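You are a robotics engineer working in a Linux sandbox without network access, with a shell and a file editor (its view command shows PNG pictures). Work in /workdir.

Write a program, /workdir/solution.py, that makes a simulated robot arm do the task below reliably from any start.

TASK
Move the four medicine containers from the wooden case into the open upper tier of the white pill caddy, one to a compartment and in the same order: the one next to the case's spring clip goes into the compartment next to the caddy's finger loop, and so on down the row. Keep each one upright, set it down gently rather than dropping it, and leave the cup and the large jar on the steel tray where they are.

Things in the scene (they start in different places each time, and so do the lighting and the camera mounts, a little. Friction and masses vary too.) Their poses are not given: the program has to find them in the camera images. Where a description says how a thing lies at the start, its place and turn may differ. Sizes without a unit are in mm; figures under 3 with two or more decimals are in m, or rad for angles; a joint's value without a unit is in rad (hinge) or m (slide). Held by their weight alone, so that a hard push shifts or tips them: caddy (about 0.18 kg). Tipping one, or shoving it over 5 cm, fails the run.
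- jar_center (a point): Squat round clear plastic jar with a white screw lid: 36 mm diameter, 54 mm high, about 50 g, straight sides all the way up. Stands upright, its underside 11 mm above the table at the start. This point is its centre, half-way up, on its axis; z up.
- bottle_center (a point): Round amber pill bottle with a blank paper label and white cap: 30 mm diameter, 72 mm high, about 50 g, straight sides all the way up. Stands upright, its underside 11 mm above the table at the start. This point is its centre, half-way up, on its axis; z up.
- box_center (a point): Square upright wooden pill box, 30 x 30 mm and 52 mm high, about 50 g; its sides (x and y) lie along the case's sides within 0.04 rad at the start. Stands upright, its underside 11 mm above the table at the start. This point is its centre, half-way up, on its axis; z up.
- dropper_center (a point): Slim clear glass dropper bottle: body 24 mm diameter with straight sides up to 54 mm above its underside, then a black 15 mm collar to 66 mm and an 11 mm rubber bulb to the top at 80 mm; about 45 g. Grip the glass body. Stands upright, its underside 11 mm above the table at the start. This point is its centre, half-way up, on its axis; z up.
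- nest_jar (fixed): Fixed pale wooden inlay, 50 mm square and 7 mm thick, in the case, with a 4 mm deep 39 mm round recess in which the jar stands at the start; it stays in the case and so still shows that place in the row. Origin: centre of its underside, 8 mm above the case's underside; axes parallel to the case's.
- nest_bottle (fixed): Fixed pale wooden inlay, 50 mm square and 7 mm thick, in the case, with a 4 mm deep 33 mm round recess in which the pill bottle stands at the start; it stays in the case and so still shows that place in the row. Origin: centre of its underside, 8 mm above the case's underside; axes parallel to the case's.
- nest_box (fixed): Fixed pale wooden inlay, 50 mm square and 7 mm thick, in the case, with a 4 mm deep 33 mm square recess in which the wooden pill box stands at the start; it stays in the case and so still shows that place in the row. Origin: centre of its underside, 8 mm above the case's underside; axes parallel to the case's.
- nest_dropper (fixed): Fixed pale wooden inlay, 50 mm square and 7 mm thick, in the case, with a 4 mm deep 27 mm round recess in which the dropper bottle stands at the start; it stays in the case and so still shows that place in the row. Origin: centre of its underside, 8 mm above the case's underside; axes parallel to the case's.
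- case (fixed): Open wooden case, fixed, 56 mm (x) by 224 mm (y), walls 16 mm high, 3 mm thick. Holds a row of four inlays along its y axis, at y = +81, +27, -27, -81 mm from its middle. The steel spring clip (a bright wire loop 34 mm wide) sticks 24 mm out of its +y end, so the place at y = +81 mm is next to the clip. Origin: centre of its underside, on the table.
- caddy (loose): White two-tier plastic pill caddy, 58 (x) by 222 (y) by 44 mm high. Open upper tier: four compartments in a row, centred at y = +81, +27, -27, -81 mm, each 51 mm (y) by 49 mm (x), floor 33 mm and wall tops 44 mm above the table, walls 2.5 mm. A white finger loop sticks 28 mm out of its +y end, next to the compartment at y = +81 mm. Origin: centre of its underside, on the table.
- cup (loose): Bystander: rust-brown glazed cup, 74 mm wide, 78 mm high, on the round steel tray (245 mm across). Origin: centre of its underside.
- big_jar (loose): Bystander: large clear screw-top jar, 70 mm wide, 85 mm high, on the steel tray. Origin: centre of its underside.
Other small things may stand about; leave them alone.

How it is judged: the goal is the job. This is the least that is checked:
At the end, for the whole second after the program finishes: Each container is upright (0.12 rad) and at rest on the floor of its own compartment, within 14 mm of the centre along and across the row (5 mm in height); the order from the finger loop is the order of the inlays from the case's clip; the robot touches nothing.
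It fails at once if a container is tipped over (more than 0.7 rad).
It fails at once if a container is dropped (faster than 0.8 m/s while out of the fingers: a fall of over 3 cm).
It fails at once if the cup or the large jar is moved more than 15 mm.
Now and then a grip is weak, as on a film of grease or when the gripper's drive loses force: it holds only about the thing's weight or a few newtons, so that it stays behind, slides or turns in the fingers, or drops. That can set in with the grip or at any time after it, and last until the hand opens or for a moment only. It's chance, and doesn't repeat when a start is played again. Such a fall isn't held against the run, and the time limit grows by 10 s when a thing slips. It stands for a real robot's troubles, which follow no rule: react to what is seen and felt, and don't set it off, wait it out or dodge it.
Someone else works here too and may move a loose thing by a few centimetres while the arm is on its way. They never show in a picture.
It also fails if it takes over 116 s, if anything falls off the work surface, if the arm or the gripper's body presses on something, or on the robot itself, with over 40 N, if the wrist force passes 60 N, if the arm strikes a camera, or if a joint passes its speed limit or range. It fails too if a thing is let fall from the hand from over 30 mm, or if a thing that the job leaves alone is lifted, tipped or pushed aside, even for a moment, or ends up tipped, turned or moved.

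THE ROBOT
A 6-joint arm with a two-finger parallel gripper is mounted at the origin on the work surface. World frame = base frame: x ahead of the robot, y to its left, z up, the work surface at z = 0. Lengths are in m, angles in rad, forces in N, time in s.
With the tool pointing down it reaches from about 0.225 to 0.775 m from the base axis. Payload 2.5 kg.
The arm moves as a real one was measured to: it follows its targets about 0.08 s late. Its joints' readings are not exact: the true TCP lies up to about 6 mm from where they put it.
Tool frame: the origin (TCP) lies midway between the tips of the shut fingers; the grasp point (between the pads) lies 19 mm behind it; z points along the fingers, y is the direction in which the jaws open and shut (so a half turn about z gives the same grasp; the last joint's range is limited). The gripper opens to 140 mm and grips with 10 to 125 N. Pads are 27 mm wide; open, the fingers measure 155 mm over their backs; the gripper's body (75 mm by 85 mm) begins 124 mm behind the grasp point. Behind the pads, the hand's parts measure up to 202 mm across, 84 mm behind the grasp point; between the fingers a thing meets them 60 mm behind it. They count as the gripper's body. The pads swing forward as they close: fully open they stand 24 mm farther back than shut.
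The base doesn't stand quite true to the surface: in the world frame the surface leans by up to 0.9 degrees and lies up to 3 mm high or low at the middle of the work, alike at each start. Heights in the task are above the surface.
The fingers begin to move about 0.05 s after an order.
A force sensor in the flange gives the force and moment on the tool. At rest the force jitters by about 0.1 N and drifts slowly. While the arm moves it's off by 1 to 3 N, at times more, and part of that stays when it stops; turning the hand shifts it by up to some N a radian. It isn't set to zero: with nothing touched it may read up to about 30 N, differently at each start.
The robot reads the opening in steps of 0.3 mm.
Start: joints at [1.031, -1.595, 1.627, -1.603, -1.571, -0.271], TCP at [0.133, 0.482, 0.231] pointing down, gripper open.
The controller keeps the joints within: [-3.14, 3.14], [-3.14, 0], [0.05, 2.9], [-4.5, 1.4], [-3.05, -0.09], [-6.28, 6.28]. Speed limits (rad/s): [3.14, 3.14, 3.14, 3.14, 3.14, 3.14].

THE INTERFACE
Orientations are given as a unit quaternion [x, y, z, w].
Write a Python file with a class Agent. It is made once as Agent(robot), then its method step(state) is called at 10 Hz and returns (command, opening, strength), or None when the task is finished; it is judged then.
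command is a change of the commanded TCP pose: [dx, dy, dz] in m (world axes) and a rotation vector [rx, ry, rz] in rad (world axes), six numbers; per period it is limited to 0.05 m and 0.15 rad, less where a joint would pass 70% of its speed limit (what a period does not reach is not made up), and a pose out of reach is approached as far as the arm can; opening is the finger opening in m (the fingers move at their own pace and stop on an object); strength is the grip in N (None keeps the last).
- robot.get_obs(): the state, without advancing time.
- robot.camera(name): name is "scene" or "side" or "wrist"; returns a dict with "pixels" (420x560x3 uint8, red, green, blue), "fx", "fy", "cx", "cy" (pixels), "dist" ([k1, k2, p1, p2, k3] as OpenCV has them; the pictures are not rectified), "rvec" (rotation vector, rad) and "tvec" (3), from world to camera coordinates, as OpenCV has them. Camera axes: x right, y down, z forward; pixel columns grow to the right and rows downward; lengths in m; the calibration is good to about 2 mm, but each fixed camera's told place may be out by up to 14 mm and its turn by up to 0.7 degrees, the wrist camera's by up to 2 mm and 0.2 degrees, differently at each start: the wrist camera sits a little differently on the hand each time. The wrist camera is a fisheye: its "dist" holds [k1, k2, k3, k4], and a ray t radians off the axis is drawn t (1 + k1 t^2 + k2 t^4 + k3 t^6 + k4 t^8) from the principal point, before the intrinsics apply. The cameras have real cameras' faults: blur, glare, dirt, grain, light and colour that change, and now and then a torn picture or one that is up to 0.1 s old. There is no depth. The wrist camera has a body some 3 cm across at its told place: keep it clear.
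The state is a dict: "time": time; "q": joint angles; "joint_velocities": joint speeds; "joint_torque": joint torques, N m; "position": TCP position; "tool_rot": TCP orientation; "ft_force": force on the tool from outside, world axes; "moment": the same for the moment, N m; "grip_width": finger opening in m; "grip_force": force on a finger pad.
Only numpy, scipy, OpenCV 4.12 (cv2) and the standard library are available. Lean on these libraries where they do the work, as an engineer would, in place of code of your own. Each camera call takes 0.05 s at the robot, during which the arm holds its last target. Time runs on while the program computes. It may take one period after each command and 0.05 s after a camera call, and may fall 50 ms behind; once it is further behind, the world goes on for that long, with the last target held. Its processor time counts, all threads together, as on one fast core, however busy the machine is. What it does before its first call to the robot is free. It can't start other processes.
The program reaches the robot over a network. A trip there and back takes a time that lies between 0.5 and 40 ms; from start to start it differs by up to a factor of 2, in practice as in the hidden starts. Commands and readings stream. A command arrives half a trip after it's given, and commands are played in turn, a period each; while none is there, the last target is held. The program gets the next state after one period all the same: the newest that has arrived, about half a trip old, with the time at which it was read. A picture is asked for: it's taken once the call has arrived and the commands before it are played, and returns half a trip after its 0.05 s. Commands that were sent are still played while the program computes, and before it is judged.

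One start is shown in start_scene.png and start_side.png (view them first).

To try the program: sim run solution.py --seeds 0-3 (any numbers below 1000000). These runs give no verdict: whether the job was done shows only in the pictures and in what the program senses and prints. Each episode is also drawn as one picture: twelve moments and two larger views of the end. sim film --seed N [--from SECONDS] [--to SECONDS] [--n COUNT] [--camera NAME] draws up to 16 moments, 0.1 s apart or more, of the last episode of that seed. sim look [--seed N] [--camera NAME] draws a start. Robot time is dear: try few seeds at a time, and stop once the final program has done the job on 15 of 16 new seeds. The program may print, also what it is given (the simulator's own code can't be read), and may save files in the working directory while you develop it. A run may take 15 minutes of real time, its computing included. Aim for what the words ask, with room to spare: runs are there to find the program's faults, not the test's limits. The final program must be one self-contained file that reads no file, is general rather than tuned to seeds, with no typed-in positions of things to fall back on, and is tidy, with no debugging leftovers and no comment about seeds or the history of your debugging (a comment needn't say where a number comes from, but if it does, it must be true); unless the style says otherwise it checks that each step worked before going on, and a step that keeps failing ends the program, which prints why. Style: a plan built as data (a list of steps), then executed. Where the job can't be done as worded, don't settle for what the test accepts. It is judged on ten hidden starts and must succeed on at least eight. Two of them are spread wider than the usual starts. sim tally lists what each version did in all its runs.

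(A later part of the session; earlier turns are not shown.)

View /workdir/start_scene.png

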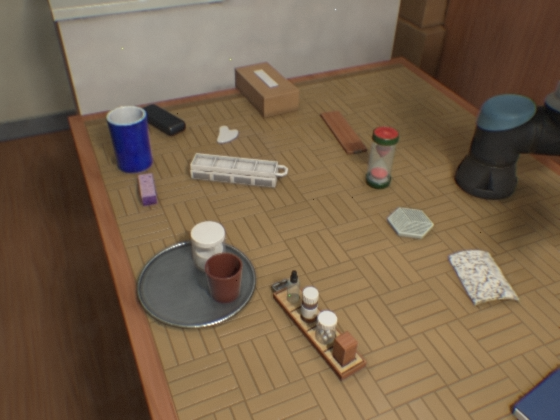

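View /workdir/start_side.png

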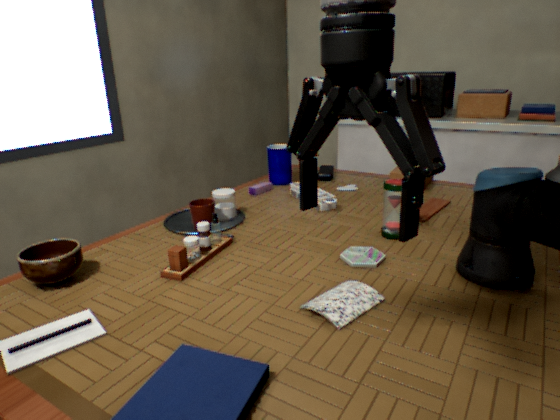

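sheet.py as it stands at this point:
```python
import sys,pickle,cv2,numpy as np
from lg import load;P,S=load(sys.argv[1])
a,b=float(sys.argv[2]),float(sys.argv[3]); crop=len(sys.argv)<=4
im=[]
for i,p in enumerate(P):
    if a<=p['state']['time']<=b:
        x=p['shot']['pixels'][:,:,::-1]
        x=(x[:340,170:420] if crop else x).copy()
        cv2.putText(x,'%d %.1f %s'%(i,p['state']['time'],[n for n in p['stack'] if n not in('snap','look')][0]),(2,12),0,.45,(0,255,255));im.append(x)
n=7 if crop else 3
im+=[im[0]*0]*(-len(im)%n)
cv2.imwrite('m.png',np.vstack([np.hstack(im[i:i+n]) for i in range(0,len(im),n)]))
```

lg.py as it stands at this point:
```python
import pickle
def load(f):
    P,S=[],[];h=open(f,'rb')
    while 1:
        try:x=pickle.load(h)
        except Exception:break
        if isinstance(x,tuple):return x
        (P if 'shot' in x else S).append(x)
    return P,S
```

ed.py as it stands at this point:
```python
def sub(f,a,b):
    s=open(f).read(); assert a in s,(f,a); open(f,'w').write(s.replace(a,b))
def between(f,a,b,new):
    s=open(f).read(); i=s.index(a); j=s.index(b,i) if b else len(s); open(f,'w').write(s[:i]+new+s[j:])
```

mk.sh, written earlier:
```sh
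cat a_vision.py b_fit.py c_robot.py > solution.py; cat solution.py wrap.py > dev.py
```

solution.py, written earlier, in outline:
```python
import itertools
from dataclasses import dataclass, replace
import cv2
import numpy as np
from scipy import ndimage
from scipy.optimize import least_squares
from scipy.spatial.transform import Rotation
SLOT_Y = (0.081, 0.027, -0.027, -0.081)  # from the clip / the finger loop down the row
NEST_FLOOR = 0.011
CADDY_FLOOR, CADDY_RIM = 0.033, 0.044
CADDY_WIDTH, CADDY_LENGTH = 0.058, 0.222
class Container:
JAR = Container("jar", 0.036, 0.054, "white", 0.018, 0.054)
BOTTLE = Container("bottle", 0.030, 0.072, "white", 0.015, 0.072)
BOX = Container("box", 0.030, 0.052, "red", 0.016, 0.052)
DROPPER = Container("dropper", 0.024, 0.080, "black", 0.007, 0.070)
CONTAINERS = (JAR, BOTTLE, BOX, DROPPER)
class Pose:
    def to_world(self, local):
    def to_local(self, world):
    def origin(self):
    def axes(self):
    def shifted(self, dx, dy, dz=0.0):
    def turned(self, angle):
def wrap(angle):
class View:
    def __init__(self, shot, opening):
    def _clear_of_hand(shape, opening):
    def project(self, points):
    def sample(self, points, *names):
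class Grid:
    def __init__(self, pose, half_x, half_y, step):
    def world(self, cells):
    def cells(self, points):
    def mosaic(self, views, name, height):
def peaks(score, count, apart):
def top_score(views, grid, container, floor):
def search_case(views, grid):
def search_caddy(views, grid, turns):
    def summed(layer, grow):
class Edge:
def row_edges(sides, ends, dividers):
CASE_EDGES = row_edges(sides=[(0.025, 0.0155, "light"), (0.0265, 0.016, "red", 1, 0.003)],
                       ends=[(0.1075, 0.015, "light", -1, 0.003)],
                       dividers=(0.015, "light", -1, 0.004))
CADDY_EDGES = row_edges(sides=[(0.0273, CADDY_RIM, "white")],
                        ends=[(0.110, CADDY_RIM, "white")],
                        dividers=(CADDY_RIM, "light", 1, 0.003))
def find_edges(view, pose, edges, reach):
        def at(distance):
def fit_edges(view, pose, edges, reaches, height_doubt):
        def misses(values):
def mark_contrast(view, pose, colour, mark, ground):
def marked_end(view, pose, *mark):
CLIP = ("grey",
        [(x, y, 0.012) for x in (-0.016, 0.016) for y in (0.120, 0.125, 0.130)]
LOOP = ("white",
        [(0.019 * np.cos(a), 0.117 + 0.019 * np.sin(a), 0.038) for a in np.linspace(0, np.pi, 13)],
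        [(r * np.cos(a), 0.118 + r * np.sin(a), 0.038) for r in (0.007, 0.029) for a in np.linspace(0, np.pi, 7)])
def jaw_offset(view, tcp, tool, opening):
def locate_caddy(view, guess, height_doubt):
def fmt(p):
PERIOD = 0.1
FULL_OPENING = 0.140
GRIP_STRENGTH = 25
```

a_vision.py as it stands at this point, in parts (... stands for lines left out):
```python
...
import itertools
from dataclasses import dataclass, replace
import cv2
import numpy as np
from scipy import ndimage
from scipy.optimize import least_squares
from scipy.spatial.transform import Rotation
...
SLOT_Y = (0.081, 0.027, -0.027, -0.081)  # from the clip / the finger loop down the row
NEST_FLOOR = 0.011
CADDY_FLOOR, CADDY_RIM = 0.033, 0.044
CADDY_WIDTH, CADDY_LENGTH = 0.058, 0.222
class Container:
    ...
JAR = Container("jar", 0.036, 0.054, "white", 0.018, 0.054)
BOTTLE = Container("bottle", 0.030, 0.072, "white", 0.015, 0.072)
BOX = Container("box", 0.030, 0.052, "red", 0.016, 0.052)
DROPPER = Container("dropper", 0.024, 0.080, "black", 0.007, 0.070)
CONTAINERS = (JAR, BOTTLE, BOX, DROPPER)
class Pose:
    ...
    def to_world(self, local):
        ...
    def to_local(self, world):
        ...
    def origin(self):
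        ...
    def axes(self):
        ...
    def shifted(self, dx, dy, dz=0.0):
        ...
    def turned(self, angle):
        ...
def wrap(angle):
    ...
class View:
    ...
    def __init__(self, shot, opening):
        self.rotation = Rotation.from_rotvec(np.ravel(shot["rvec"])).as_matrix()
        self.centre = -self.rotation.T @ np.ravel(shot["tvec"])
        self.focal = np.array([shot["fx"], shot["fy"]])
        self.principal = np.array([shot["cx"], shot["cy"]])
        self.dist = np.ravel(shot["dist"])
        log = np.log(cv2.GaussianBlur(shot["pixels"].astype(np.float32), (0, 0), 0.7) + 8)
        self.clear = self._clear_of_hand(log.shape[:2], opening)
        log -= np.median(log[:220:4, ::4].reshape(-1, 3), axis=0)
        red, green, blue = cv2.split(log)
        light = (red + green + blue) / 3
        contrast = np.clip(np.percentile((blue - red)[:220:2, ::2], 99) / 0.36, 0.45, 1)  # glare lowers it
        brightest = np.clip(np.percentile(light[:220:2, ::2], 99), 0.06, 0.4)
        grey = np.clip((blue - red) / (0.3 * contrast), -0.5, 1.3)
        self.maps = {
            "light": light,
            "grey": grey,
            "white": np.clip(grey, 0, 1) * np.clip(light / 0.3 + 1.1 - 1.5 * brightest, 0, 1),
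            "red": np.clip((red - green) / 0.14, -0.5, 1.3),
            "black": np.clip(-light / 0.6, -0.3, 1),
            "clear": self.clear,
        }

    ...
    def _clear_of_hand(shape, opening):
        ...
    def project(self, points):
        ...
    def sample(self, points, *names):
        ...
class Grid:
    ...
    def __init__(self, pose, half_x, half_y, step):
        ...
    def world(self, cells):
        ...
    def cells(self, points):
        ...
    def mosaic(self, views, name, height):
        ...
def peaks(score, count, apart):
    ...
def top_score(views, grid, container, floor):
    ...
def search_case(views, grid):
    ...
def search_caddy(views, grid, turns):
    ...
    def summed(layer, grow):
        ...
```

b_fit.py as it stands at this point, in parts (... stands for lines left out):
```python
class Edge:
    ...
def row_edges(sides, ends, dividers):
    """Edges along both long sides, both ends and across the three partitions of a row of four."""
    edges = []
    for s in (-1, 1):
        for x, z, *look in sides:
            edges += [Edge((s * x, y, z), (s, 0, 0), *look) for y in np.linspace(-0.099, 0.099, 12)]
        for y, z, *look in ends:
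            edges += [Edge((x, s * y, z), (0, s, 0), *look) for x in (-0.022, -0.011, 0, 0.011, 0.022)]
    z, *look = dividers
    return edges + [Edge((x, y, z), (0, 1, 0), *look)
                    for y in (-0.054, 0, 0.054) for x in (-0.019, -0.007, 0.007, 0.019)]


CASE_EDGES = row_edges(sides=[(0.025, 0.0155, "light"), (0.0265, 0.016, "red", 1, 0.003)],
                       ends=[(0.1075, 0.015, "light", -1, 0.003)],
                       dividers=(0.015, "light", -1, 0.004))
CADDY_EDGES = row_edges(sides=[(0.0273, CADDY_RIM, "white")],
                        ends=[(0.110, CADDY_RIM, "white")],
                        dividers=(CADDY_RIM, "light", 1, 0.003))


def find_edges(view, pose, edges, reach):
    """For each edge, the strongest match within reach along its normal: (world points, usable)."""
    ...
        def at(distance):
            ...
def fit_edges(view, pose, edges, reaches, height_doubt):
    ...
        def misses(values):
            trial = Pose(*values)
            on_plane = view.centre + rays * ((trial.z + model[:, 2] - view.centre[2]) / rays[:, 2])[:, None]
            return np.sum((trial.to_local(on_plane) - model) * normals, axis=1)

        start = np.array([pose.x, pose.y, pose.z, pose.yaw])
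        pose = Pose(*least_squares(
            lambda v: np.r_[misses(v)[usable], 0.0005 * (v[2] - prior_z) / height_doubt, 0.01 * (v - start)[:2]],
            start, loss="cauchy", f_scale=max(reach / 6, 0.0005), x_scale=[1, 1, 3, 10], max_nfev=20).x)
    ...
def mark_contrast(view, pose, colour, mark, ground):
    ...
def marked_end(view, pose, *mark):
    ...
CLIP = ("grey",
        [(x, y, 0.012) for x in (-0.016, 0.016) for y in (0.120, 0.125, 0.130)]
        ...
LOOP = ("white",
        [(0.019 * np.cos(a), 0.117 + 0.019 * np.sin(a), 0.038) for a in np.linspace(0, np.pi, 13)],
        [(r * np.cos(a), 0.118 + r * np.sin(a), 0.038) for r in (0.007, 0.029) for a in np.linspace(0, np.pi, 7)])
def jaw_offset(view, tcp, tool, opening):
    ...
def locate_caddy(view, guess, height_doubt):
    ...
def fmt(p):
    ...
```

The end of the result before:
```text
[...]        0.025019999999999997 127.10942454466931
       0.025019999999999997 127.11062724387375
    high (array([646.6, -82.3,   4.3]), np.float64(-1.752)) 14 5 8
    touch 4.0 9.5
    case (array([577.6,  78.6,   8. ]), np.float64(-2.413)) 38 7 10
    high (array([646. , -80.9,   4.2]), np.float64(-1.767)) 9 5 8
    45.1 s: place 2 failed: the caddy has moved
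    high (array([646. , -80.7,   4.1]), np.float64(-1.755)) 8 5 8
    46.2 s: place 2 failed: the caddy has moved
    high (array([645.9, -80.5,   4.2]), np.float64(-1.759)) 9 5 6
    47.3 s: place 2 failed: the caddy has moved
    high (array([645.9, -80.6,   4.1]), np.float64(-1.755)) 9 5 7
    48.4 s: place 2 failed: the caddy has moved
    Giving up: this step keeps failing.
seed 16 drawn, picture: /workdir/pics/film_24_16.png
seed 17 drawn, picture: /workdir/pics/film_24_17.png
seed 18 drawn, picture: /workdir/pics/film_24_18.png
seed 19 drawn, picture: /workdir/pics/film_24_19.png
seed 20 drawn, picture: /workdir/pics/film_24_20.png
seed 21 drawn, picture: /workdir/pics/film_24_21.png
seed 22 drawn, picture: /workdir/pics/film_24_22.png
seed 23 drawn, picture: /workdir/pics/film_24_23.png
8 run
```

```bash
cd /workdir; python3 sheet.py log/216069_3345.pkl 24 46; cp m.png m2.png; python3 sheet.py log/216021_31694.pkl 39 54; cp m.png m3.png;  python3 sheet.py log/215951_26695.pkl 28 31; cp m.png m4.png; python3 sheet.py log/216001_30028.pkl 26 33; python3 -c "
import cv2,numpy as np
cv2.imwrite('m.png',np.vstack([cv2.imread(f) for f in ('m2.png','m3.png','m4.png','m.png')]))
from lg import load
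np.set_printoptions(precision=2,suppress=True)
for f,a,b in(('216069_3345',26.6,27.4),('216001_30028',27.1,27.8),('216021_31694',45.3,46),('216021_31694',50.5,52.6)):
  print(f)
  for s in load('log/%s.pkl'%f)[1]:
    if a<s['time']<b: print(round(s['time'],2),round(s['position'][2]*1e3,1),round(s['grip_width']*1e3,1),round(s['grip_force'],1),s['ft_force'])
"
```

View /workdir/m.png

View /workdir/pics/film_24_20.png

```text
216069_3345
26.62 166.4 29.2 25.7 [-27.    17.46  -2.89]
26.73 165.5 29.2 25.7 [-27.47  17.94  -2.67]
26.82 164.6 29.2 25.7 [-27.98  17.78  -3.85]
26.93 164.0 29.2 25.7 [-26.93  17.51  -3.84]
27.02 163.8 29.7 5.4 [-28.55  17.81  -3.2 ]
27.12 163.7 25.0 127.1 [-28.95  17.8   -1.97]
27.23 163.8 25.0 127.1 [-29.16  17.67  -2.66]
27.32 163.9 25.0 127.1 [-28.82  17.76  -2.49]
216001_30028
27.11 114.5 34.7 24.6 [17.89 -4.22  3.3 ]
27.21 132.7 34.7 24.6 [15.97 -3.93  4.17]
27.31 148.4 34.7 24.6 [17.05 -7.23  3.76]
27.41 159.3 34.7 24.7 [16.23 -4.62  4.52]
27.51 164.4 35.9 3.5 [17.66 -4.33  4.03]
27.61 165.7 30.6 123.8 [17.84 -4.37  3.22]
27.71 165.7 30.6 123.8 [18.01 -4.    3.  ]
216021_31694
45.32 163.1 29.2 24.4 [-10.8    8.8   -1.67]
45.42 163.0 29.2 24.4 [-9.57  7.46 -1.99]
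45.52 162.9 29.2 24.4 [-10.24   9.53  -1.4 ]
45.62 162.7 29.2 24.7 [-12.51   8.29  -2.22]
45.72 162.6 29.7 8.4 [-10.38   8.82  -2.43]
45.82 162.6 29.7 7.9 [-10.51   8.58  -0.66]
45.92 162.6 29.7 7.9 [-11.5    9.27  -1.7 ]
216021_31694
50.58 70.7 29.7 7.9 [-12.4    8.91  -1.61]
50.67 66.9 29.7 7.9 [-11.68   8.68  -0.98]
50.77 64.0 29.7 7.9 [-11.66   9.22  -1.83]
50.88 62.6 29.7 7.9 [-11.28   9.04  -1.31]
50.98 62.3 29.7 7.9 [-11.62   9.18  -1.28]
51.08 62.3 29.7 7.9 [-11.27   9.3   -1.18]
51.17 62.0 29.7 7.9 [-11.65   8.88  -1.21]
51.27 61.1 29.7 7.9 [-11.39   9.04  -1.21]
51.38 60.1 29.7 7.9 [-11.45   8.8   -1.51]
51.48 59.1 29.7 7.9 [-11.85   8.46  -1.39]
51.58 58.1 29.7 7.9 [-11.85   8.54  -1.51]
51.67 57.1 29.7 7.9 [-10.73   8.73  -1.85]
51.77 56.1 29.7 8.1 [-12.12   8.07   0.48]
51.88 55.1 29.7 7.9 [-11.28   8.53   0.64]
51.98 54.2 29.7 7.9 [-11.31   8.35   0.92]
52.08 53.2 29.7 7.9 [-11.66   9.15  -0.05]
52.17 52.2 29.7 7.9 [-11.42   8.67  -0.45]
52.27 51.2 29.7 7.9 [-11.46   8.69  -0.11]
52.38 50.2 29.7 7.9 [-11.47   9.09  -0.24]
52.48 49.4 39.8 0.0 [-10.87   8.89  -1.06]
52.58 49.4 50.0 0.0 [-10.76   8.9   -0.46]
```

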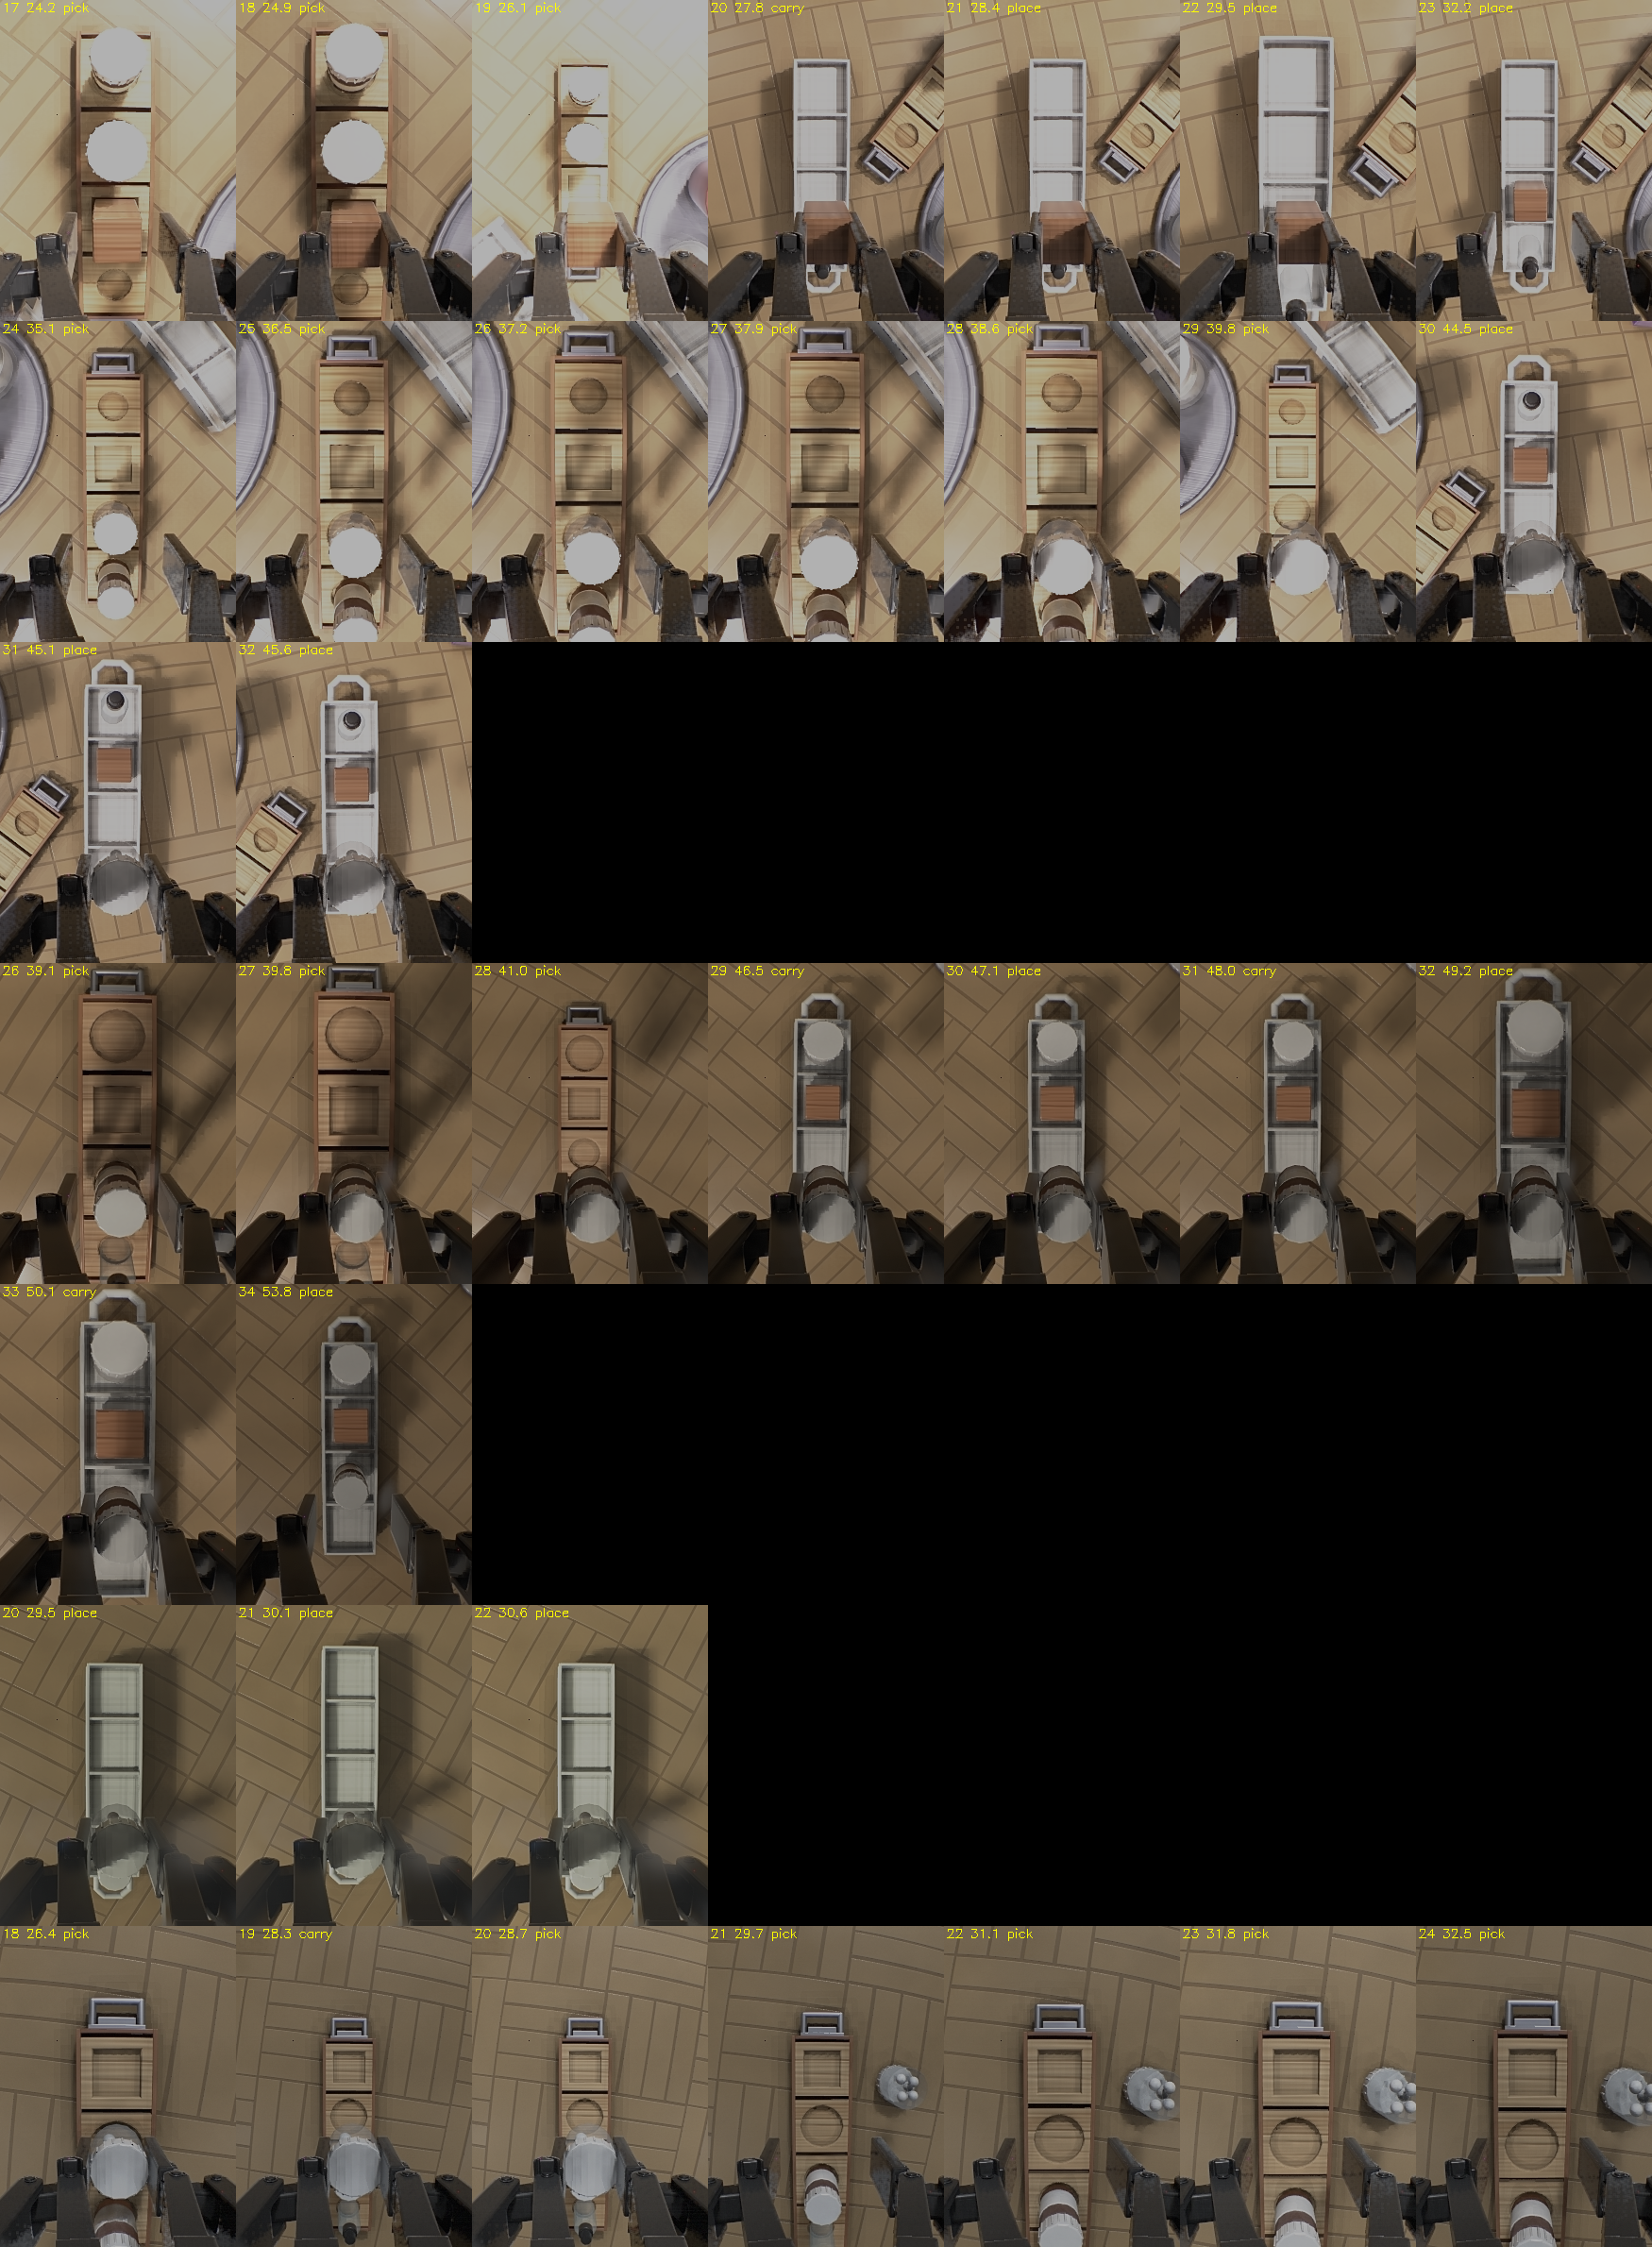

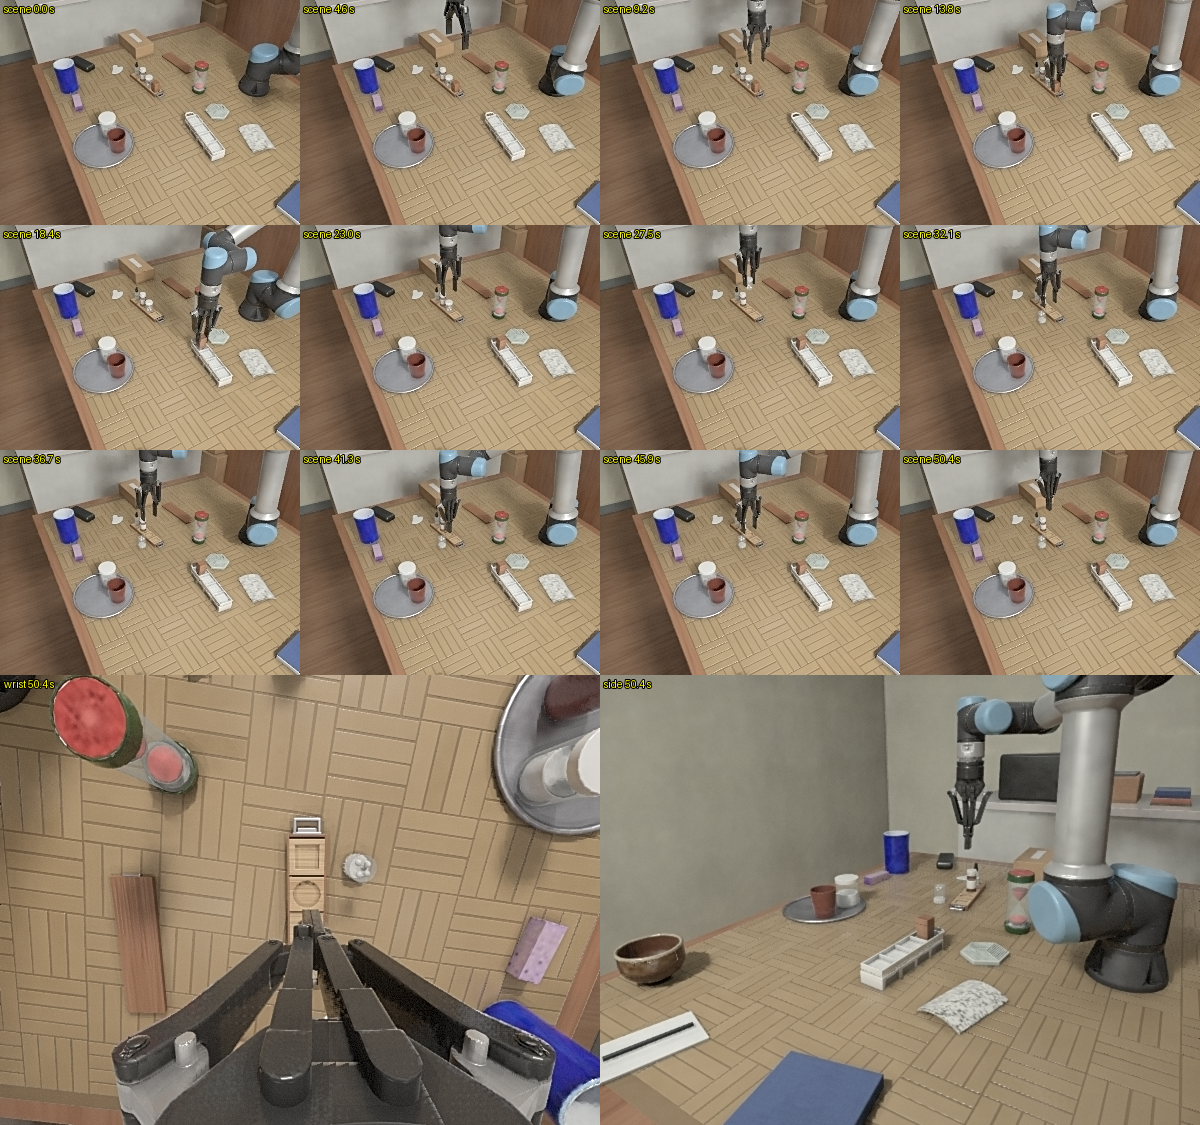

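```bash
cd /workdir; cat > t5.py <<'E'
from solution import *
from lg import load
import glob
np.set_printoptions(precision=2,suppress=True,linewidth=200)
res={k:[] for k in('white','grey','light')}
for f in sorted(glob.glob('log/21[56][690]*'))[1:]:
  P,S=load(f)
  z=None
  for i,p in enumerate(P):
    if 'place' in p['stack']:
        z=z or p['caddy']['z']
        v=View(p['shot'],p['state']['grip_width']);pose=replace(Pose(**p['caddy']),z=z)
        pose=fit_edges(v,pose,CADDY_EDGES,(.006,.003),.0001)[0]
        for k in res:
            E=row_edges([(0.0273, CADDY_RIM, k)],[(0.110, CADDY_RIM, k)],(CADDY_RIM, "light", 1, 0.003))
            q,u=find_edges(v,pose,E,.003);m=np.array([e.point for e in E]);n=np.array([e.normal for e in E])
            d=np.sum((pose.to_local(q)-m)*n,1)*1e3
            g=lambda s:np.median(d[s&u]) if (s&u).any() else np.nan
            res[k].append([g(n[:,0]>0)+g(n[:,0]<0),np.std(d[(n[:,0]>0)&u])+np.std(d[(n[:,0]<0)&u]),g(abs(m[:,1])>.1),(u&(n[:,0]!=0)).sum()])
for k in res: print(k,len(res[k]));print(np.nanpercentile(res[k],[1,10,50,90,99],axis=0).T)
E
python3 t5.py 2>/dev/null
cat > t6.py <<'E'
from solution import *
from lg import load
import glob
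np.set_printoptions(precision=2,suppress=True,linewidth=200)
def edge(shot):
    log = np.log(cv2.GaussianBlur(shot["pixels"].astype(np.float32), (0, 0), 1.0) + 8)
    gx,gy=cv2.Sobel(log,-1,1,0)/8,cv2.Sobel(log,-1,0,1)/8
    xx,yy,xy=(gx*gx).sum(2),(gy*gy).sum(2),(gx*gy).sum(2)
    m=xx+yy+.04**2
    return (xx-yy)/m,2*xy/m
def outline(c):
    r=c.width/2
    if c is BOX:
        return [((-r,y,c.height),(0,1,0)) for y in np.linspace(-.011,.011,15)]*2+[((r,y,c.height),(0,1,0)) for y in np.linspace(-.011,.011,15)]+[((r,y,0),(0,1,0)) for y in np.linspace(-.011,.011,15)]
    arcs={JAR:[(r,c.height,0,1),(r,c.height,np.pi,1)],BOTTLE:[(r,c.height,0,1),(r,c.height,np.pi,1)],DROPPER:[(.0075,.054,0,1.5),(.0055,.0765,np.pi,1.5)]}[c]
    return [((R*np.cos(a),R*np.sin(a),h),(-np.sin(a),np.cos(a),0)) for R,h,m,w in arcs for a in np.linspace(m-w,m+w,21)]
def scoremap(p,c):
    v=View(p['shot'],p['state']['grip_width']);v.maps['a'],v.maps['b']=edge(p['shot'])
    T=Rotation.from_quat(p['state']['tool_rot']).as_matrix();yaw=np.arctan2(T[1,0],T[0,0]);v.centre-=p['err']*T[:,1]
    hand=Pose(*(v.centre-T@[.0687,-.0098,-.2236]),yaw)
    hand=Pose(*p['state']['position'],yaw)
    o=np.array(outline(c));s=np.arange(-4,50)*.001;dx=np.arange(-8,8.1,.5)*.001
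    pts=o[:,0]+np.stack(np.broadcast_arrays(dx[None,:],0,-s[:,None]-GRIP_HEIGHT),-1)[:,:,None]
    W=hand.to_world(pts);t=v.project(hand.to_world(pts+o[:,1]*1e-4))-v.project(W)
    ang=2*np.arctan2(t[...,0],-t[...,1])
    a,b=v.sample(W,'a','b')
    return (a*np.cos(ang)+b*np.sin(ang)).mean(-1),s,dx
C={c.name:c for c in CONTAINERS}
for f in sorted(glob.glob('log/21[56][690]*'))[1:]:
  P,S=load(f);slot=-1;prev=None
  for i,p in enumerate(P):
    w=p['state']['grip_width'];z=p['state']['position'][2]
    if p['order'] and .02<w<.04 and z<.045 and 'pick' in p['stack']:
        ps=Pose(**p['case']).to_local(p['state']['position']);c=C[p['order'][np.argmin(abs(np.array(SLOT_Y)-ps[1]))]]
        m,s,dx=scoremap(p,c);j=np.argmax(m[2:7].max(0));k=np.argmax(m[:8,j]);out='%s %d %-8s ref %.2f dx %.1f s %d |'%(f[4:16],i,c.name,m[k,j],dx[j]*1e3,s[k]*1e3)
        def est(q):
            mm=scoremap(q,c)[0][:,max(j-1,0):j+2].max(1);kk=np.argmax(mm);far=np.abs(np.arange(len(mm))-kk)>6
            return ' %d(%.2f/%.2f)'%(kk-k,mm[kk],mm[far].max())
        if P[i-2]['state']['position'][2]<.07:
            for q in P[i-3:i]: out+=est(q)
        out+=' |'
        for q in P[i+1:]:
            if q['state']['grip_width']>.04:break
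            out+=est(q)
        print(out)
E
python3 t6.py
```

```text
white 128
[[-0.41  0.34  0.93  1.44  1.57]
 [ 0.15  0.21  0.41  0.81  1.16]
 [-0.89 -0.58 -0.16  0.13  0.45]
 [12.   12.7  16.   24.   24.  ]]
grey 128
[[ 0.71  1.05  1.71  2.36  2.52]
 [ 0.11  0.16  0.32  0.75  1.03]
 [-1.58 -0.41  0.01  0.36  0.81]
 [12.   12.7  16.   24.   24.  ]]
light 128
[[-0.06  0.36  0.92  1.46  1.72]
 [ 0.1   0.16  0.34  0.72  1.06]
 [-0.77 -0.41 -0.09  0.25  0.75]
 [12.   12.7  16.   24.   24.  ]]
215659_15632 7 jar      ref 0.46 dx 4.0 s -2 | | 0(0.46/0.38) -2(0.46/0.25) 2(0.37/0.29) -1(0.47/0.34)
215659_15632 16 bottle   ref 0.49 dx 5.5 s -3 | | 0(0.49/0.37) 0(0.45/0.35) -1(0.43/0.38) -1(0.43/0.41)
215659_15632 25 box      ref 0.73 dx 1.5 s -2 | | -1(0.73/0.63) -2(0.52/0.40) -1(0.83/0.70) -1(0.83/0.70) -1(0.83/0.70) -1(0.83/0.69)
215659_15634 7 box      ref 0.72 dx 1.5 s 2 | | 46(0.59/0.54) -1(0.68/0.54) 30(0.69/0.60) 41(0.65/0.60)
215659_15634 16 jar      ref 0.48 dx 3.5 s -2 | | -1(0.40/0.37) 11(0.09/0.07)
215659_15634 21 jar      ref 0.49 dx 0.5 s 3 | | 1(0.52/0.35) -3(0.42/0.31) -3(0.58/0.28) 1(0.46/0.41)
215659_15634 30 dropper  ref 0.92 dx 1.0 s 1 | | 2(0.90/0.48) 2(0.93/0.58) 1(0.95/0.29) 0(0.96/0.41) 1(0.96/0.38)
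215659_15634 40 bottle   ref 0.45 dx 1.5 s 1 | | 24(0.49/0.46) 24(0.50/0.43) 1(0.48/0.43) 1(0.47/0.44) 1(0.51/0.44)
215660_15635 7 jar      ref 0.68 dx 3.0 s 0 | | -2(0.67/0.52) 1(0.53/0.26) 42(0.27/0.24) 43(0.37/0.31)
215660_15635 16 box      ref 0.67 dx 1.0 s -2 | | 5(0.64/0.53) 5(0.51/0.40) 2(0.81/0.60) 1(0.72/0.59)
215660_15635 25 bottle   ref 0.50 dx 1.0 s 2 | | 4(0.47/0.39) 3(0.64/0.40) 20(0.46/0.45) 21(0.51/0.47)
215660_15635 34 dropper  ref 0.86 dx -0.5 s 2 | | 1(0.85/0.23) 0(0.88/0.28) 1(0.90/0.26) 2(0.92/0.46)
215950_26696 9 box      ref 0.73 dx 0.0 s 2 | 45(0.64/0.62) 34(0.71/0.66) 8(0.74/0.73) | -4(0.46/0.41) -6(0.55/0.47) 1(0.69/0.69)
215950_26696 18 dropper  ref 0.90 dx -1.0 s 2 | 29(0.84/0.55) 16(0.90/0.51) 8(0.91/0.41) | 1(0.92/0.39) 1(0.94/0.51) -1(0.95/0.47)
215950_26696 27 bottle   ref 0.61 dx 0.0 s 2 | 28(0.62/0.44) 44(0.44/0.40) 9(0.58/0.44) | 2(0.48/0.38) 1(0.54/0.42) -1(0.45/0.40)
215950_26696 36 jar      ref 0.35 dx -0.5 s 2 | 32(0.62/0.53) 21(0.67/0.54) 12(0.60/0.43) | 4(0.57/0.35) 5(0.60/0.41) 4(0.61/0.41)
215950_26699 9 dropper  ref 0.76 dx 0.0 s -2 | 22(0.54/0.48) 14(0.49/0.43) 6(0.62/0.42) | 2(0.89/0.35) 2(0.94/0.20) 2(0.93/0.15)
215950_26699 18 bottle   ref 0.67 dx -1.5 s 2 | 30(0.84/0.45) 18(0.87/0.47) 9(0.80/0.48) | 1(0.74/0.49) -6(0.59/0.56) 2(0.46/0.44)
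215950_26699 27 jar      ref 0.75 dx 2.5 s -2 | 28(0.89/0.64) 16(0.85/0.47) 8(0.80/0.46) | -1(0.60/0.31) -1(0.43/0.24) -1(0.51/0.37)
215950_26699 36 box      ref 0.73 dx -0.5 s 2 | 28(0.75/0.60) 17(0.70/0.61) 9(0.77/0.53) | 0(0.57/0.37) -1(0.67/0.45) 43(0.66/0.65)
215951_26695 9 bottle   ref 0.41 dx 5.0 s -1 | 22(0.74/0.47) 11(0.73/0.40) 3(0.69/0.49) | -2(0.44/0.40) -2(0.49/0.46) 17(0.46/0.46)
215951_26695 18 jar      ref 0.54 dx 3.0 s -2 | 29(0.68/0.34) 17(0.61/0.25) 8(0.61/0.31) | -1(0.50/0.22) 40(0.37/0.33) -1(0.52/0.38) 40(0.37/0.32) -1(0.52/0.39) 40(0.37/0.33) -1(0.53/0.38) 40(0.37/0.33) -1(0.51/0.39)
215951_26697 9 jar      ref 0.47 dx 4.5 s -2 | 26(0.56/0.37) 15(0.60/0.49) 46(0.64/0.58) | 1(0.47/0.21) 0(0.42/0.31) 1(0.44/0.35)
216001_30028 9 box      ref 0.69 dx 0.0 s 2 | 31(0.81/0.70) 19(0.83/0.79) 10(0.78/0.75) | 0(0.66/0.54) 0(0.73/0.50) 3(0.84/0.66)
216001_30028 18 jar      ref 0.73 dx 3.0 s -1 | 28(0.81/0.49) 17(0.77/0.53) 9(0.77/0.49) | 6(0.58/0.30) 6(0.56/0.26)
216021_31694 9 jar      ref 0.57 dx -0.5 s 3 | 31(0.85/0.67) 18(0.83/0.69) 11(0.76/0.64) | 2(0.61/0.31) 2(0.51/0.25) -4(0.45/0.41)
216021_31694 18 box      ref 0.80 dx -0.5 s 2 | 30(0.81/0.51) 18(0.84/0.56) 10(0.78/0.50) | 1(0.65/0.43) 1(0.84/0.42) 1(0.76/0.66)
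216021_31694 27 bottle   ref 0.56 dx 1.5 s 2 | 29(0.83/0.56) 16(0.82/0.50) 9(0.85/0.49) | 1(0.64/0.38) 1(0.51/0.35) 1(0.54/0.37) 1(0.53/0.36) 31(0.38/0.36) 31(0.37/0.35)
216021_31694 39 dropper  ref 0.94 dx -0.5 s 2 | 29(0.84/0.51) 16(0.86/0.39) 7(0.93/0.39) | -1(0.96/0.47) -1(0.95/0.55) 0(0.94/0.30)
216069_3313. 9 dropper  ref 0.89 dx -1.5 s 3 | 26(0.62/0.59) 13(0.66/0.63) 6(0.67/0.60) | 1(0.94/0.41) 0(0.94/0.35) 0(0.95/0.41)
216069_3313. 18 bottle   ref 0.56 dx -1.0 s 3 | 30(0.82/0.52) 17(0.76/0.48) 9(0.73/0.51) | 1(0.68/0.40) 34(0.44/0.44) 28(0.44/0.42) 34(0.44/0.43) 33(0.44/0.42) 34(0.44/0.43) 33(0.44/0.41) 34(0.44/0.43) 34(0.44/0.43)
216069_3345. 9 dropper  ref 0.82 dx 0.0 s 2 | 28(0.57/0.39) 17(0.53/0.40) 9(0.52/0.43) | 0(0.96/0.46) -2(0.95/0.64) -1(0.96/0.54)
216069_3345. 18 box      ref 0.71 dx 0.0 s 2 | 35(0.54/0.51) 22(0.58/0.52) 12(0.63/0.58) | 3(0.56/0.48) 9(0.68/0.31) 8(0.67/0.26) 7(0.91/0.39)
216069_3345. 28 jar      ref 0.65 dx -0.5 s 3 | 30(0.67/0.52) 19(0.67/0.61) 10(0.67/0.53) | 2(0.69/0.38) 3(0.46/0.26) 3(0.61/0.42) 3(0.43/0.28) 2(0.58/0.38) 3(0.44/0.24) 2(0.62/0.42) 3(0.43/0.28) 3(0.61/0.40)
```

```bash
cd /workdir; python3 - <<'E'
from ed import *
sub('a_vision.py','''        self.maps = {
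''','''        across, down = (cv2.Sobel(log, -1, *order) / 8 for order in ((1, 0), (0, 1)))
        xx, yy, xy = (cv2.transform(product, np.ones((1, 3))) for product in (across ** 2, down ** 2, across * down))
        strength = xx + yy + 0.04 ** 2
        self.maps = {
            "edge_cos": (xx - yy) / strength,  # an edge's direction, as cosine and sine of twice its angle
            "edge_sin": 2 * xy / strength,
''')
sub('b_fit.py','sides=[(0.0273,','sides=[(0.0278,')
sub('b_fit.py','< 0.001)','< 0.0012)');sub('b_fit.py','max(reach / 6, 0.0005)','max(reach / 6, 0.0007)')
open('b_fit.py','a').write('''

def outline_score(view, points, tangents):
    """How well edges in the picture run along an outline (the last axis but one), from -1 to 1."""
    direction = view.project(points + 1e-4 * tangents) - view.project(points)
    angle = 2 * np.arctan2(direction[..., 0], -direction[..., 1])
    cosine, sine = view.sample(points, "edge_cos", "edge_sin")
    return np.mean(cosine * np.cos(angle) + sine * np.sin(angle), axis=-1)


def find_standing(view, container, place, reach, on_white=False):
    """Where near a place (on its floor) the container's top is seen, if it stands upright: (score, pose)."""
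    if on_white and container.top_colour == "white":
        grid = Grid(place, reach, reach, 0.0007)
        angles = np.linspace(0, 2 * np.pi, 40, endpoint=False)
        radial = np.column_stack([np.cos(angles), np.sin(angles), 0 * angles])
        rim = radial * container.top_radius + [0, 0, container.height]
        score = outline_score(view, grid.points[:, :, None] + rim, np.cross(radial, [0, 0, 1]))
    else:
        grid = Grid(place, reach + 0.025, reach + 0.025, 0.001)
        score = top_score([view], grid, container, 0)
        score[np.abs(place.to_local(grid.points)).max(axis=-1) > reach] = -1
    cell = np.unravel_index(np.argmax(score), score.shape)
    return score[cell], Pose(*grid.world(cell), place.yaw)


def held_surface(container):
    """Points on the side of a held container that the wrist camera sees, in the hand's frame."""
    half = container.width / 2
    y, part = np.meshgrid(np.linspace(-0.7, 0.7, 15) * half, np.linspace(0, 1, 40))
    depth = half + 0 * y if container is BOX else np.sqrt(half ** 2 - y ** 2)
    front = np.stack([depth, y, part * container.top_height - 0.002], axis=-1)[::2]
    rear = container.top_radius if container is DROPPER else depth
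    top = np.stack([(1 - 2 * part) * (rear + 0.002), y, 0 * y + container.top_height], axis=-1)
    return np.concatenate([front, top]).reshape(-1, 3) - [0, 0, GRIP_HEIGHT]


def appearance(view, points):
    """The edge pattern at sets of points (the last axis but one), scaled to unit length."""
    pattern = np.concatenate(view.sample(points, "edge_cos", "edge_sin"), axis=-1)
    return pattern / (np.linalg.norm(pattern, axis=-1, keepdims=True) + 1e-9)
''')
E
sh mk.sh; cat > t6.py <<'E'
from solution import *
from lg import load
import glob,time
C={c.name:c for c in CONTAINERS}
def mk(p):
    v=View(p['shot'],p['state']['grip_width'])
    T=Rotation.from_quat(p['state']['tool_rot']).as_matrix();v.centre-=p['err']*T[:,1]
    return v,Pose(*p['state']['position'],np.arctan2(T[1,0],T[0,0]))
pres=[]
for f in sorted(glob.glob('log/21[56][690]*'))[1:]:
  P,S=load(f)
  for i,p in enumerate(P):
    w=p['state']['grip_width'];z=p['state']['position'][2]
    if p['order'] and .02<w<.04 and z<.045 and 'pick' in p['stack']:
        ps=Pose(**p['case']).to_local(p['state']['position']);c=C[p['order'][np.argmin(abs(np.array(SLOT_Y)-ps[1]))]]
        v,h=mk(p);pts=held_surface(c);ref=appearance(v,h.to_world(pts)[None])[0];out='%s %d %-8s'%(f[4:16],i,c.name)
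        def est(q):
            v,h=mk(q);s=np.arange(-3,50);m=appearance(v,h.to_world(pts)-s[:,None,None]*[0,0,.001])@ref;k=np.argmax(m)
            return ' %d(%.2f/%.2f)'%(s[k],m[k],m[abs(s-s[k])>6].max())
        if P[i-2]['state']['position'][2]<.07:
            for q in P[i-3:i]: out+=est(q)
        out+=' |'
        for q in P[i+1:i+6]:
            if q['state']['grip_width']>.04:break
            out+=est(q)
        print(out)
    if 'place' in p['stack'] and w>.04 and z>.15:
        v,h=mk(p);cad=Pose(**p['caddy']);k=np.argmin(abs(np.array(SLOT_Y)-cad.to_local(h.origin())[1]));c=C[p['order'][k]]
        s,q=find_standing(v,c,cad.shifted(0,SLOT_Y[k],CADDY_FLOOR),.01,True)
        n=find_standing(v,c,cad.shifted(0,SLOT_Y[min(k+1,3)],CADDY_FLOOR),.01,True)[0] if k<3 else np.nan
        pres.append('caddy %-8s %.2f empty %.2f off %s'%(c.name,s,n,np.round((cad.to_local(q.origin())[:2]-[0,SLOT_Y[k]])*1e3)))
    if 'pick' in p['stack'] and w>.04 and .1<z<.13:
        v,h=mk(p);cad=Pose(**p['case']);k=np.argmin(abs(np.array(SLOT_Y)-cad.to_local(h.origin())[1]));c=C[p['order'][k]]
        s,q=find_standing(v,c,cad.shifted(0,SLOT_Y[k],NEST_FLOOR),.01)
        n=find_standing(v,c,cad.shifted(0,SLOT_Y[k-1],NEST_FLOOR),.01)[0] if k else np.nan
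        pres.append('case  %-8s %.2f empty %.2f off %s'%(c.name,s,n,np.round((cad.to_local(q.origin())[:2]-[0,SLOT_Y[k]])*1e3)))
print('\n'.join(sorted(pres)))
E
python3 t6.py
```

```text
215659_15632 7 jar      | 0(0.74/0.33) 0(0.54/0.28) 0(0.17/0.09) 0(0.20/0.07)
215659_15632 16 bottle   | 0(0.89/0.37) 0(0.77/0.33) -1(0.38/0.16) -1(0.40/0.17)
215659_15632 25 box      | 0(0.92/0.54) 0(0.85/0.43) 33(0.45/0.45) 33(0.45/0.45) 33(0.45/0.45)
215659_15634 7 box      | 0(0.81/0.38) 0(0.76/0.39) 43(0.43/0.40) 13(0.38/0.36)
215659_15634 16 jar      | 0(0.81/0.43) 33(-0.06/-0.06)
215659_15634 21 jar      | 0(0.80/0.43) 0(0.68/0.29) -2(0.32/0.18) 0(0.34/0.15)
215659_15634 30 dropper  | 0(0.67/0.24) 0(0.53/0.23) -1(0.49/0.31) -1(0.47/0.31) 0(0.55/0.28)
215659_15634 40 bottle   | 0(0.89/0.26) 0(0.81/0.25) 0(0.50/0.26) 0(0.53/0.27) 0(0.51/0.28)
215660_15635 7 jar      | 0(0.84/0.48) 0(0.66/0.37) 0(0.32/0.13) 0(0.39/0.22)
215660_15635 16 box      | 0(0.70/0.40) 0(0.59/0.26) 1(0.33/0.29) -3(0.34/0.33)
215660_15635 25 bottle   | 2(0.77/0.41) 2(0.76/0.37) 2(0.55/0.29) 3(0.52/0.30)
215660_15635 34 dropper  | 0(0.63/0.32) 0(0.59/0.29) 0(0.41/0.17) 1(0.42/0.17)
215950_26696 9 box      30(0.68/0.63) 18(0.69/0.66) 10(0.74/0.65) | 0(0.75/0.42) 0(0.73/0.48) 0(0.82/0.60)
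215950_26696 18 dropper  28(0.65/0.46) 16(0.70/0.41) 8(0.79/0.43) | 0(0.65/0.32) 0(0.67/0.38) 0(0.66/0.38)
215950_26696 27 bottle   26(0.65/0.43) 15(0.65/0.38) 7(0.62/0.38) | 0(0.76/0.33) 0(0.72/0.34) 0(0.68/0.35)
215950_26696 36 jar      27(0.57/0.37) 14(0.57/0.30) 7(0.61/0.24) | 0(0.46/0.20) -1(0.42/0.12) -1(0.49/0.18)
215950_26699 9 dropper  28(0.34/0.31) 14(0.39/0.22) 7(0.47/0.21) | 0(0.54/0.23) 0(0.51/0.22) 0(0.50/0.21)
215950_26699 18 bottle   28(0.66/0.36) 15(0.67/0.35) 8(0.68/0.33) | 0(0.76/0.30) 0(0.69/0.30) 0(0.72/0.38)
215950_26699 27 jar      27(0.73/0.39) 15(0.74/0.36) 8(0.77/0.33) | 1(0.63/0.35) 0(0.54/0.29) 0(0.60/0.42)
215950_26699 36 box      27(0.73/0.60) 15(0.66/0.59) 8(0.69/0.58) | 0(0.74/0.38) 0(0.79/0.43) 0(0.80/0.41)
215951_26695 9 bottle   28(0.54/0.41) 16(0.55/0.40) 7(0.61/0.39) | 0(0.78/0.30) 0(0.61/0.26) 0(0.56/0.28)
215951_26695 18 jar      28(0.41/0.21) 16(0.44/0.22) 8(0.48/0.21) | 0(0.60/0.18) -2(0.37/0.13) -1(0.31/0.10) -2(0.37/0.13) -1(0.31/0.10)
215951_26697 9 jar      28(0.40/0.28) 16(0.53/0.35) 8(0.57/0.31) | 0(0.58/0.27) 0(0.25/0.09) 0(0.35/0.15)
216001_30028 9 box      27(0.72/0.61) 15(0.76/0.61) 7(0.77/0.60) | 0(0.86/0.51) 0(0.82/0.49) 0(0.80/0.53)
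216001_30028 18 jar      26(0.76/0.52) 15(0.81/0.49) 7(0.82/0.48) | 4(0.56/0.30) 4(0.55/0.30)
216021_31694 9 jar      27(0.61/0.44) 15(0.60/0.39) 8(0.61/0.35) | 0(0.65/0.33) 0(0.51/0.27) 1(0.59/0.37)
216021_31694 18 box      28(0.52/0.33) 16(0.55/0.35) 8(0.54/0.34) | 0(0.78/0.32) 0(0.58/0.34) 0(0.58/0.37)
216021_31694 27 bottle   28(0.66/0.48) 16(0.68/0.47) 8(0.69/0.45) | 0(0.88/0.38) 0(0.73/0.31) 0(0.74/0.33) 0(0.74/0.33) 0(0.71/0.39)
216021_31694 39 dropper  29(0.51/0.30) 15(0.54/0.28) 7(0.59/0.27) | 0(0.75/0.25) 0(0.53/0.24) 0(0.58/0.22)
216069_3313. 9 dropper  27(0.42/0.34) 13(0.48/0.32) 6(0.47/0.28) | 0(0.69/0.30) 0(0.55/0.32) 0(0.50/0.24)
216069_3313. 18 bottle   28(0.70/0.43) 16(0.69/0.40) 7(0.70/0.39) | 0(0.77/0.28) 0(0.50/0.26) 0(0.54/0.34) 0(0.50/0.26) 0(0.54/0.34)
216069_3345. 9 dropper  24(0.40/0.34) 15(0.43/0.29) 6(0.48/0.32) | 0(0.64/0.30) 0(0.37/0.27) 0(0.43/0.31)
216069_3345. 18 box      27(0.66/0.55) 15(0.69/0.57) 7(0.69/0.58) | 0(0.78/0.44) 5(0.30/0.30) 4(0.30/0.30) 48(0.40/0.40)
216069_3345. 28 jar      28(0.36/0.25) 15(0.38/0.21) 7(0.42/0.22) | 0(0.55/0.25) -1(0.27/0.14) 0(0.29/0.17) -1(0.24/0.11) 0(0.29/0.18)
caddy bottle   0.50 empty 0.26 off [-1.  1.]
caddy bottle   0.58 empty 0.16 off [-1.  2.]
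caddy bottle   0.58 empty 0.44 off [ 1. -1.]
caddy bottle   0.60 empty 0.16 off [-1.  3.]
caddy bottle   0.61 empty nan off [1. 4.]
caddy bottle   0.67 empty 0.44 off [1. 1.]
caddy bottle   0.73 empty 0.34 off [-1. -2.]
caddy box      0.62 empty -0.48 off [ 2. -1.]
caddy box      0.76 empty -0.49 off [-0. -1.]
caddy box      0.89 empty nan off [ 0. -0.]
caddy box      0.90 empty -0.48 off [-1. -1.]
caddy box      0.93 empty -0.49 off [-0. -1.]
caddy box      0.99 empty -0.48 off [-1.  1.]
caddy box      1.03 empty -0.48 off [ 0. -1.]
caddy dropper  0.76 empty 0.37 off [1. 2.]
caddy dropper  0.89 empty -0.21 off [ 0. -1.]
caddy dropper  0.89 empty -0.29 off [-1. -1.]
caddy dropper  0.90 empty nan off [-2. -0.]
caddy dropper  0.91 empty nan off [0. 2.]
caddy dropper  0.92 empty -0.09 off [ 1. -1.]
caddy dropper  0.92 empty -0.16 off [-1. -0.]
caddy jar      0.50 empty nan off [ 0. -1.]
caddy jar      0.61 empty 0.36 off [ 1. -3.]
caddy jar      0.67 empty 0.46 off [ 1. -2.]
caddy jar      0.71 empty 0.41 off [1. 1.]
caddy jar      0.72 empty 0.45 off [ 1. -1.]
caddy jar      0.73 empty 0.54 off [-0. -1.]
caddy jar      0.84 empty 0.41 off [1. 1.]
case  bottle   0.53 empty 0.00 off [-2.  1.]
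case  bottle   0.54 empty 0.22 off [-0. -0.]
case  bottle   0.80 empty 0.28 off [-1. -3.]
case  bottle   0.80 empty 0.31 off [0. 1.]
case  bottle   0.81 empty 0.22 off [-0. -1.]
case  bottle   0.83 empty nan off [-0.  2.]
case  bottle   0.85 empty 0.07 off [1. 3.]
case  bottle   0.87 empty 0.01 off [1. 1.]
case  box      0.33 empty 0.14 off [-0. -3.]
case  box      0.43 empty 0.23 off [ 3. -1.]
case  box      0.46 empty 0.03 off [-2. -0.]
case  box      0.53 empty nan off [3. 2.]
case  box      0.55 empty 0.09 off [1. 2.]
case  box      0.60 empty 0.13 off [ 2. -1.]
case  box      0.61 empty nan off [1. 1.]
case  box      0.68 empty nan off [ 1. -1.]
case  dropper  0.69 empty 0.19 off [2. 1.]
case  dropper  0.69 empty nan off [ 2. -1.]
case  dropper  0.73 empty nan off [2. 4.]
case  dropper  0.74 empty 0.09 off [-1.  5.]
case  dropper  0.78 empty 0.10 off [-1. -0.]
case  dropper  0.82 empty 0.08 off [0. 4.]
case  dropper  0.83 empty nan off [ 1. -1.]
case  jar      0.00 empty 0.04 off [3. 6.]
case  jar      0.00 empty 0.04 off [3. 6.]
case  jar      0.00 empty 0.04 off [3. 6.]
case  jar      0.74 empty 0.13 off [ 0. -0.]
case  jar      0.74 empty 0.13 off [ 1. -1.]
case  jar      0.74 empty nan off [ 0. -3.]
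case  jar      0.75 empty 0.04 off [-0.  1.]
case  jar      0.76 empty nan off [ 3. -3.]
case  jar      0.81 empty 0.20 off [ 0. -2.]
case  jar      0.81 empty nan off [-1. -5.]
case  jar      0.86 empty nan off [ 4. -2.]
case  jar      0.88 empty 0.02 off [-1.  1.]
case  jar      0.88 empty 0.14 off [-0.  0.]
case  jar      0.89 empty 0.00 off [-0. -1.]
```

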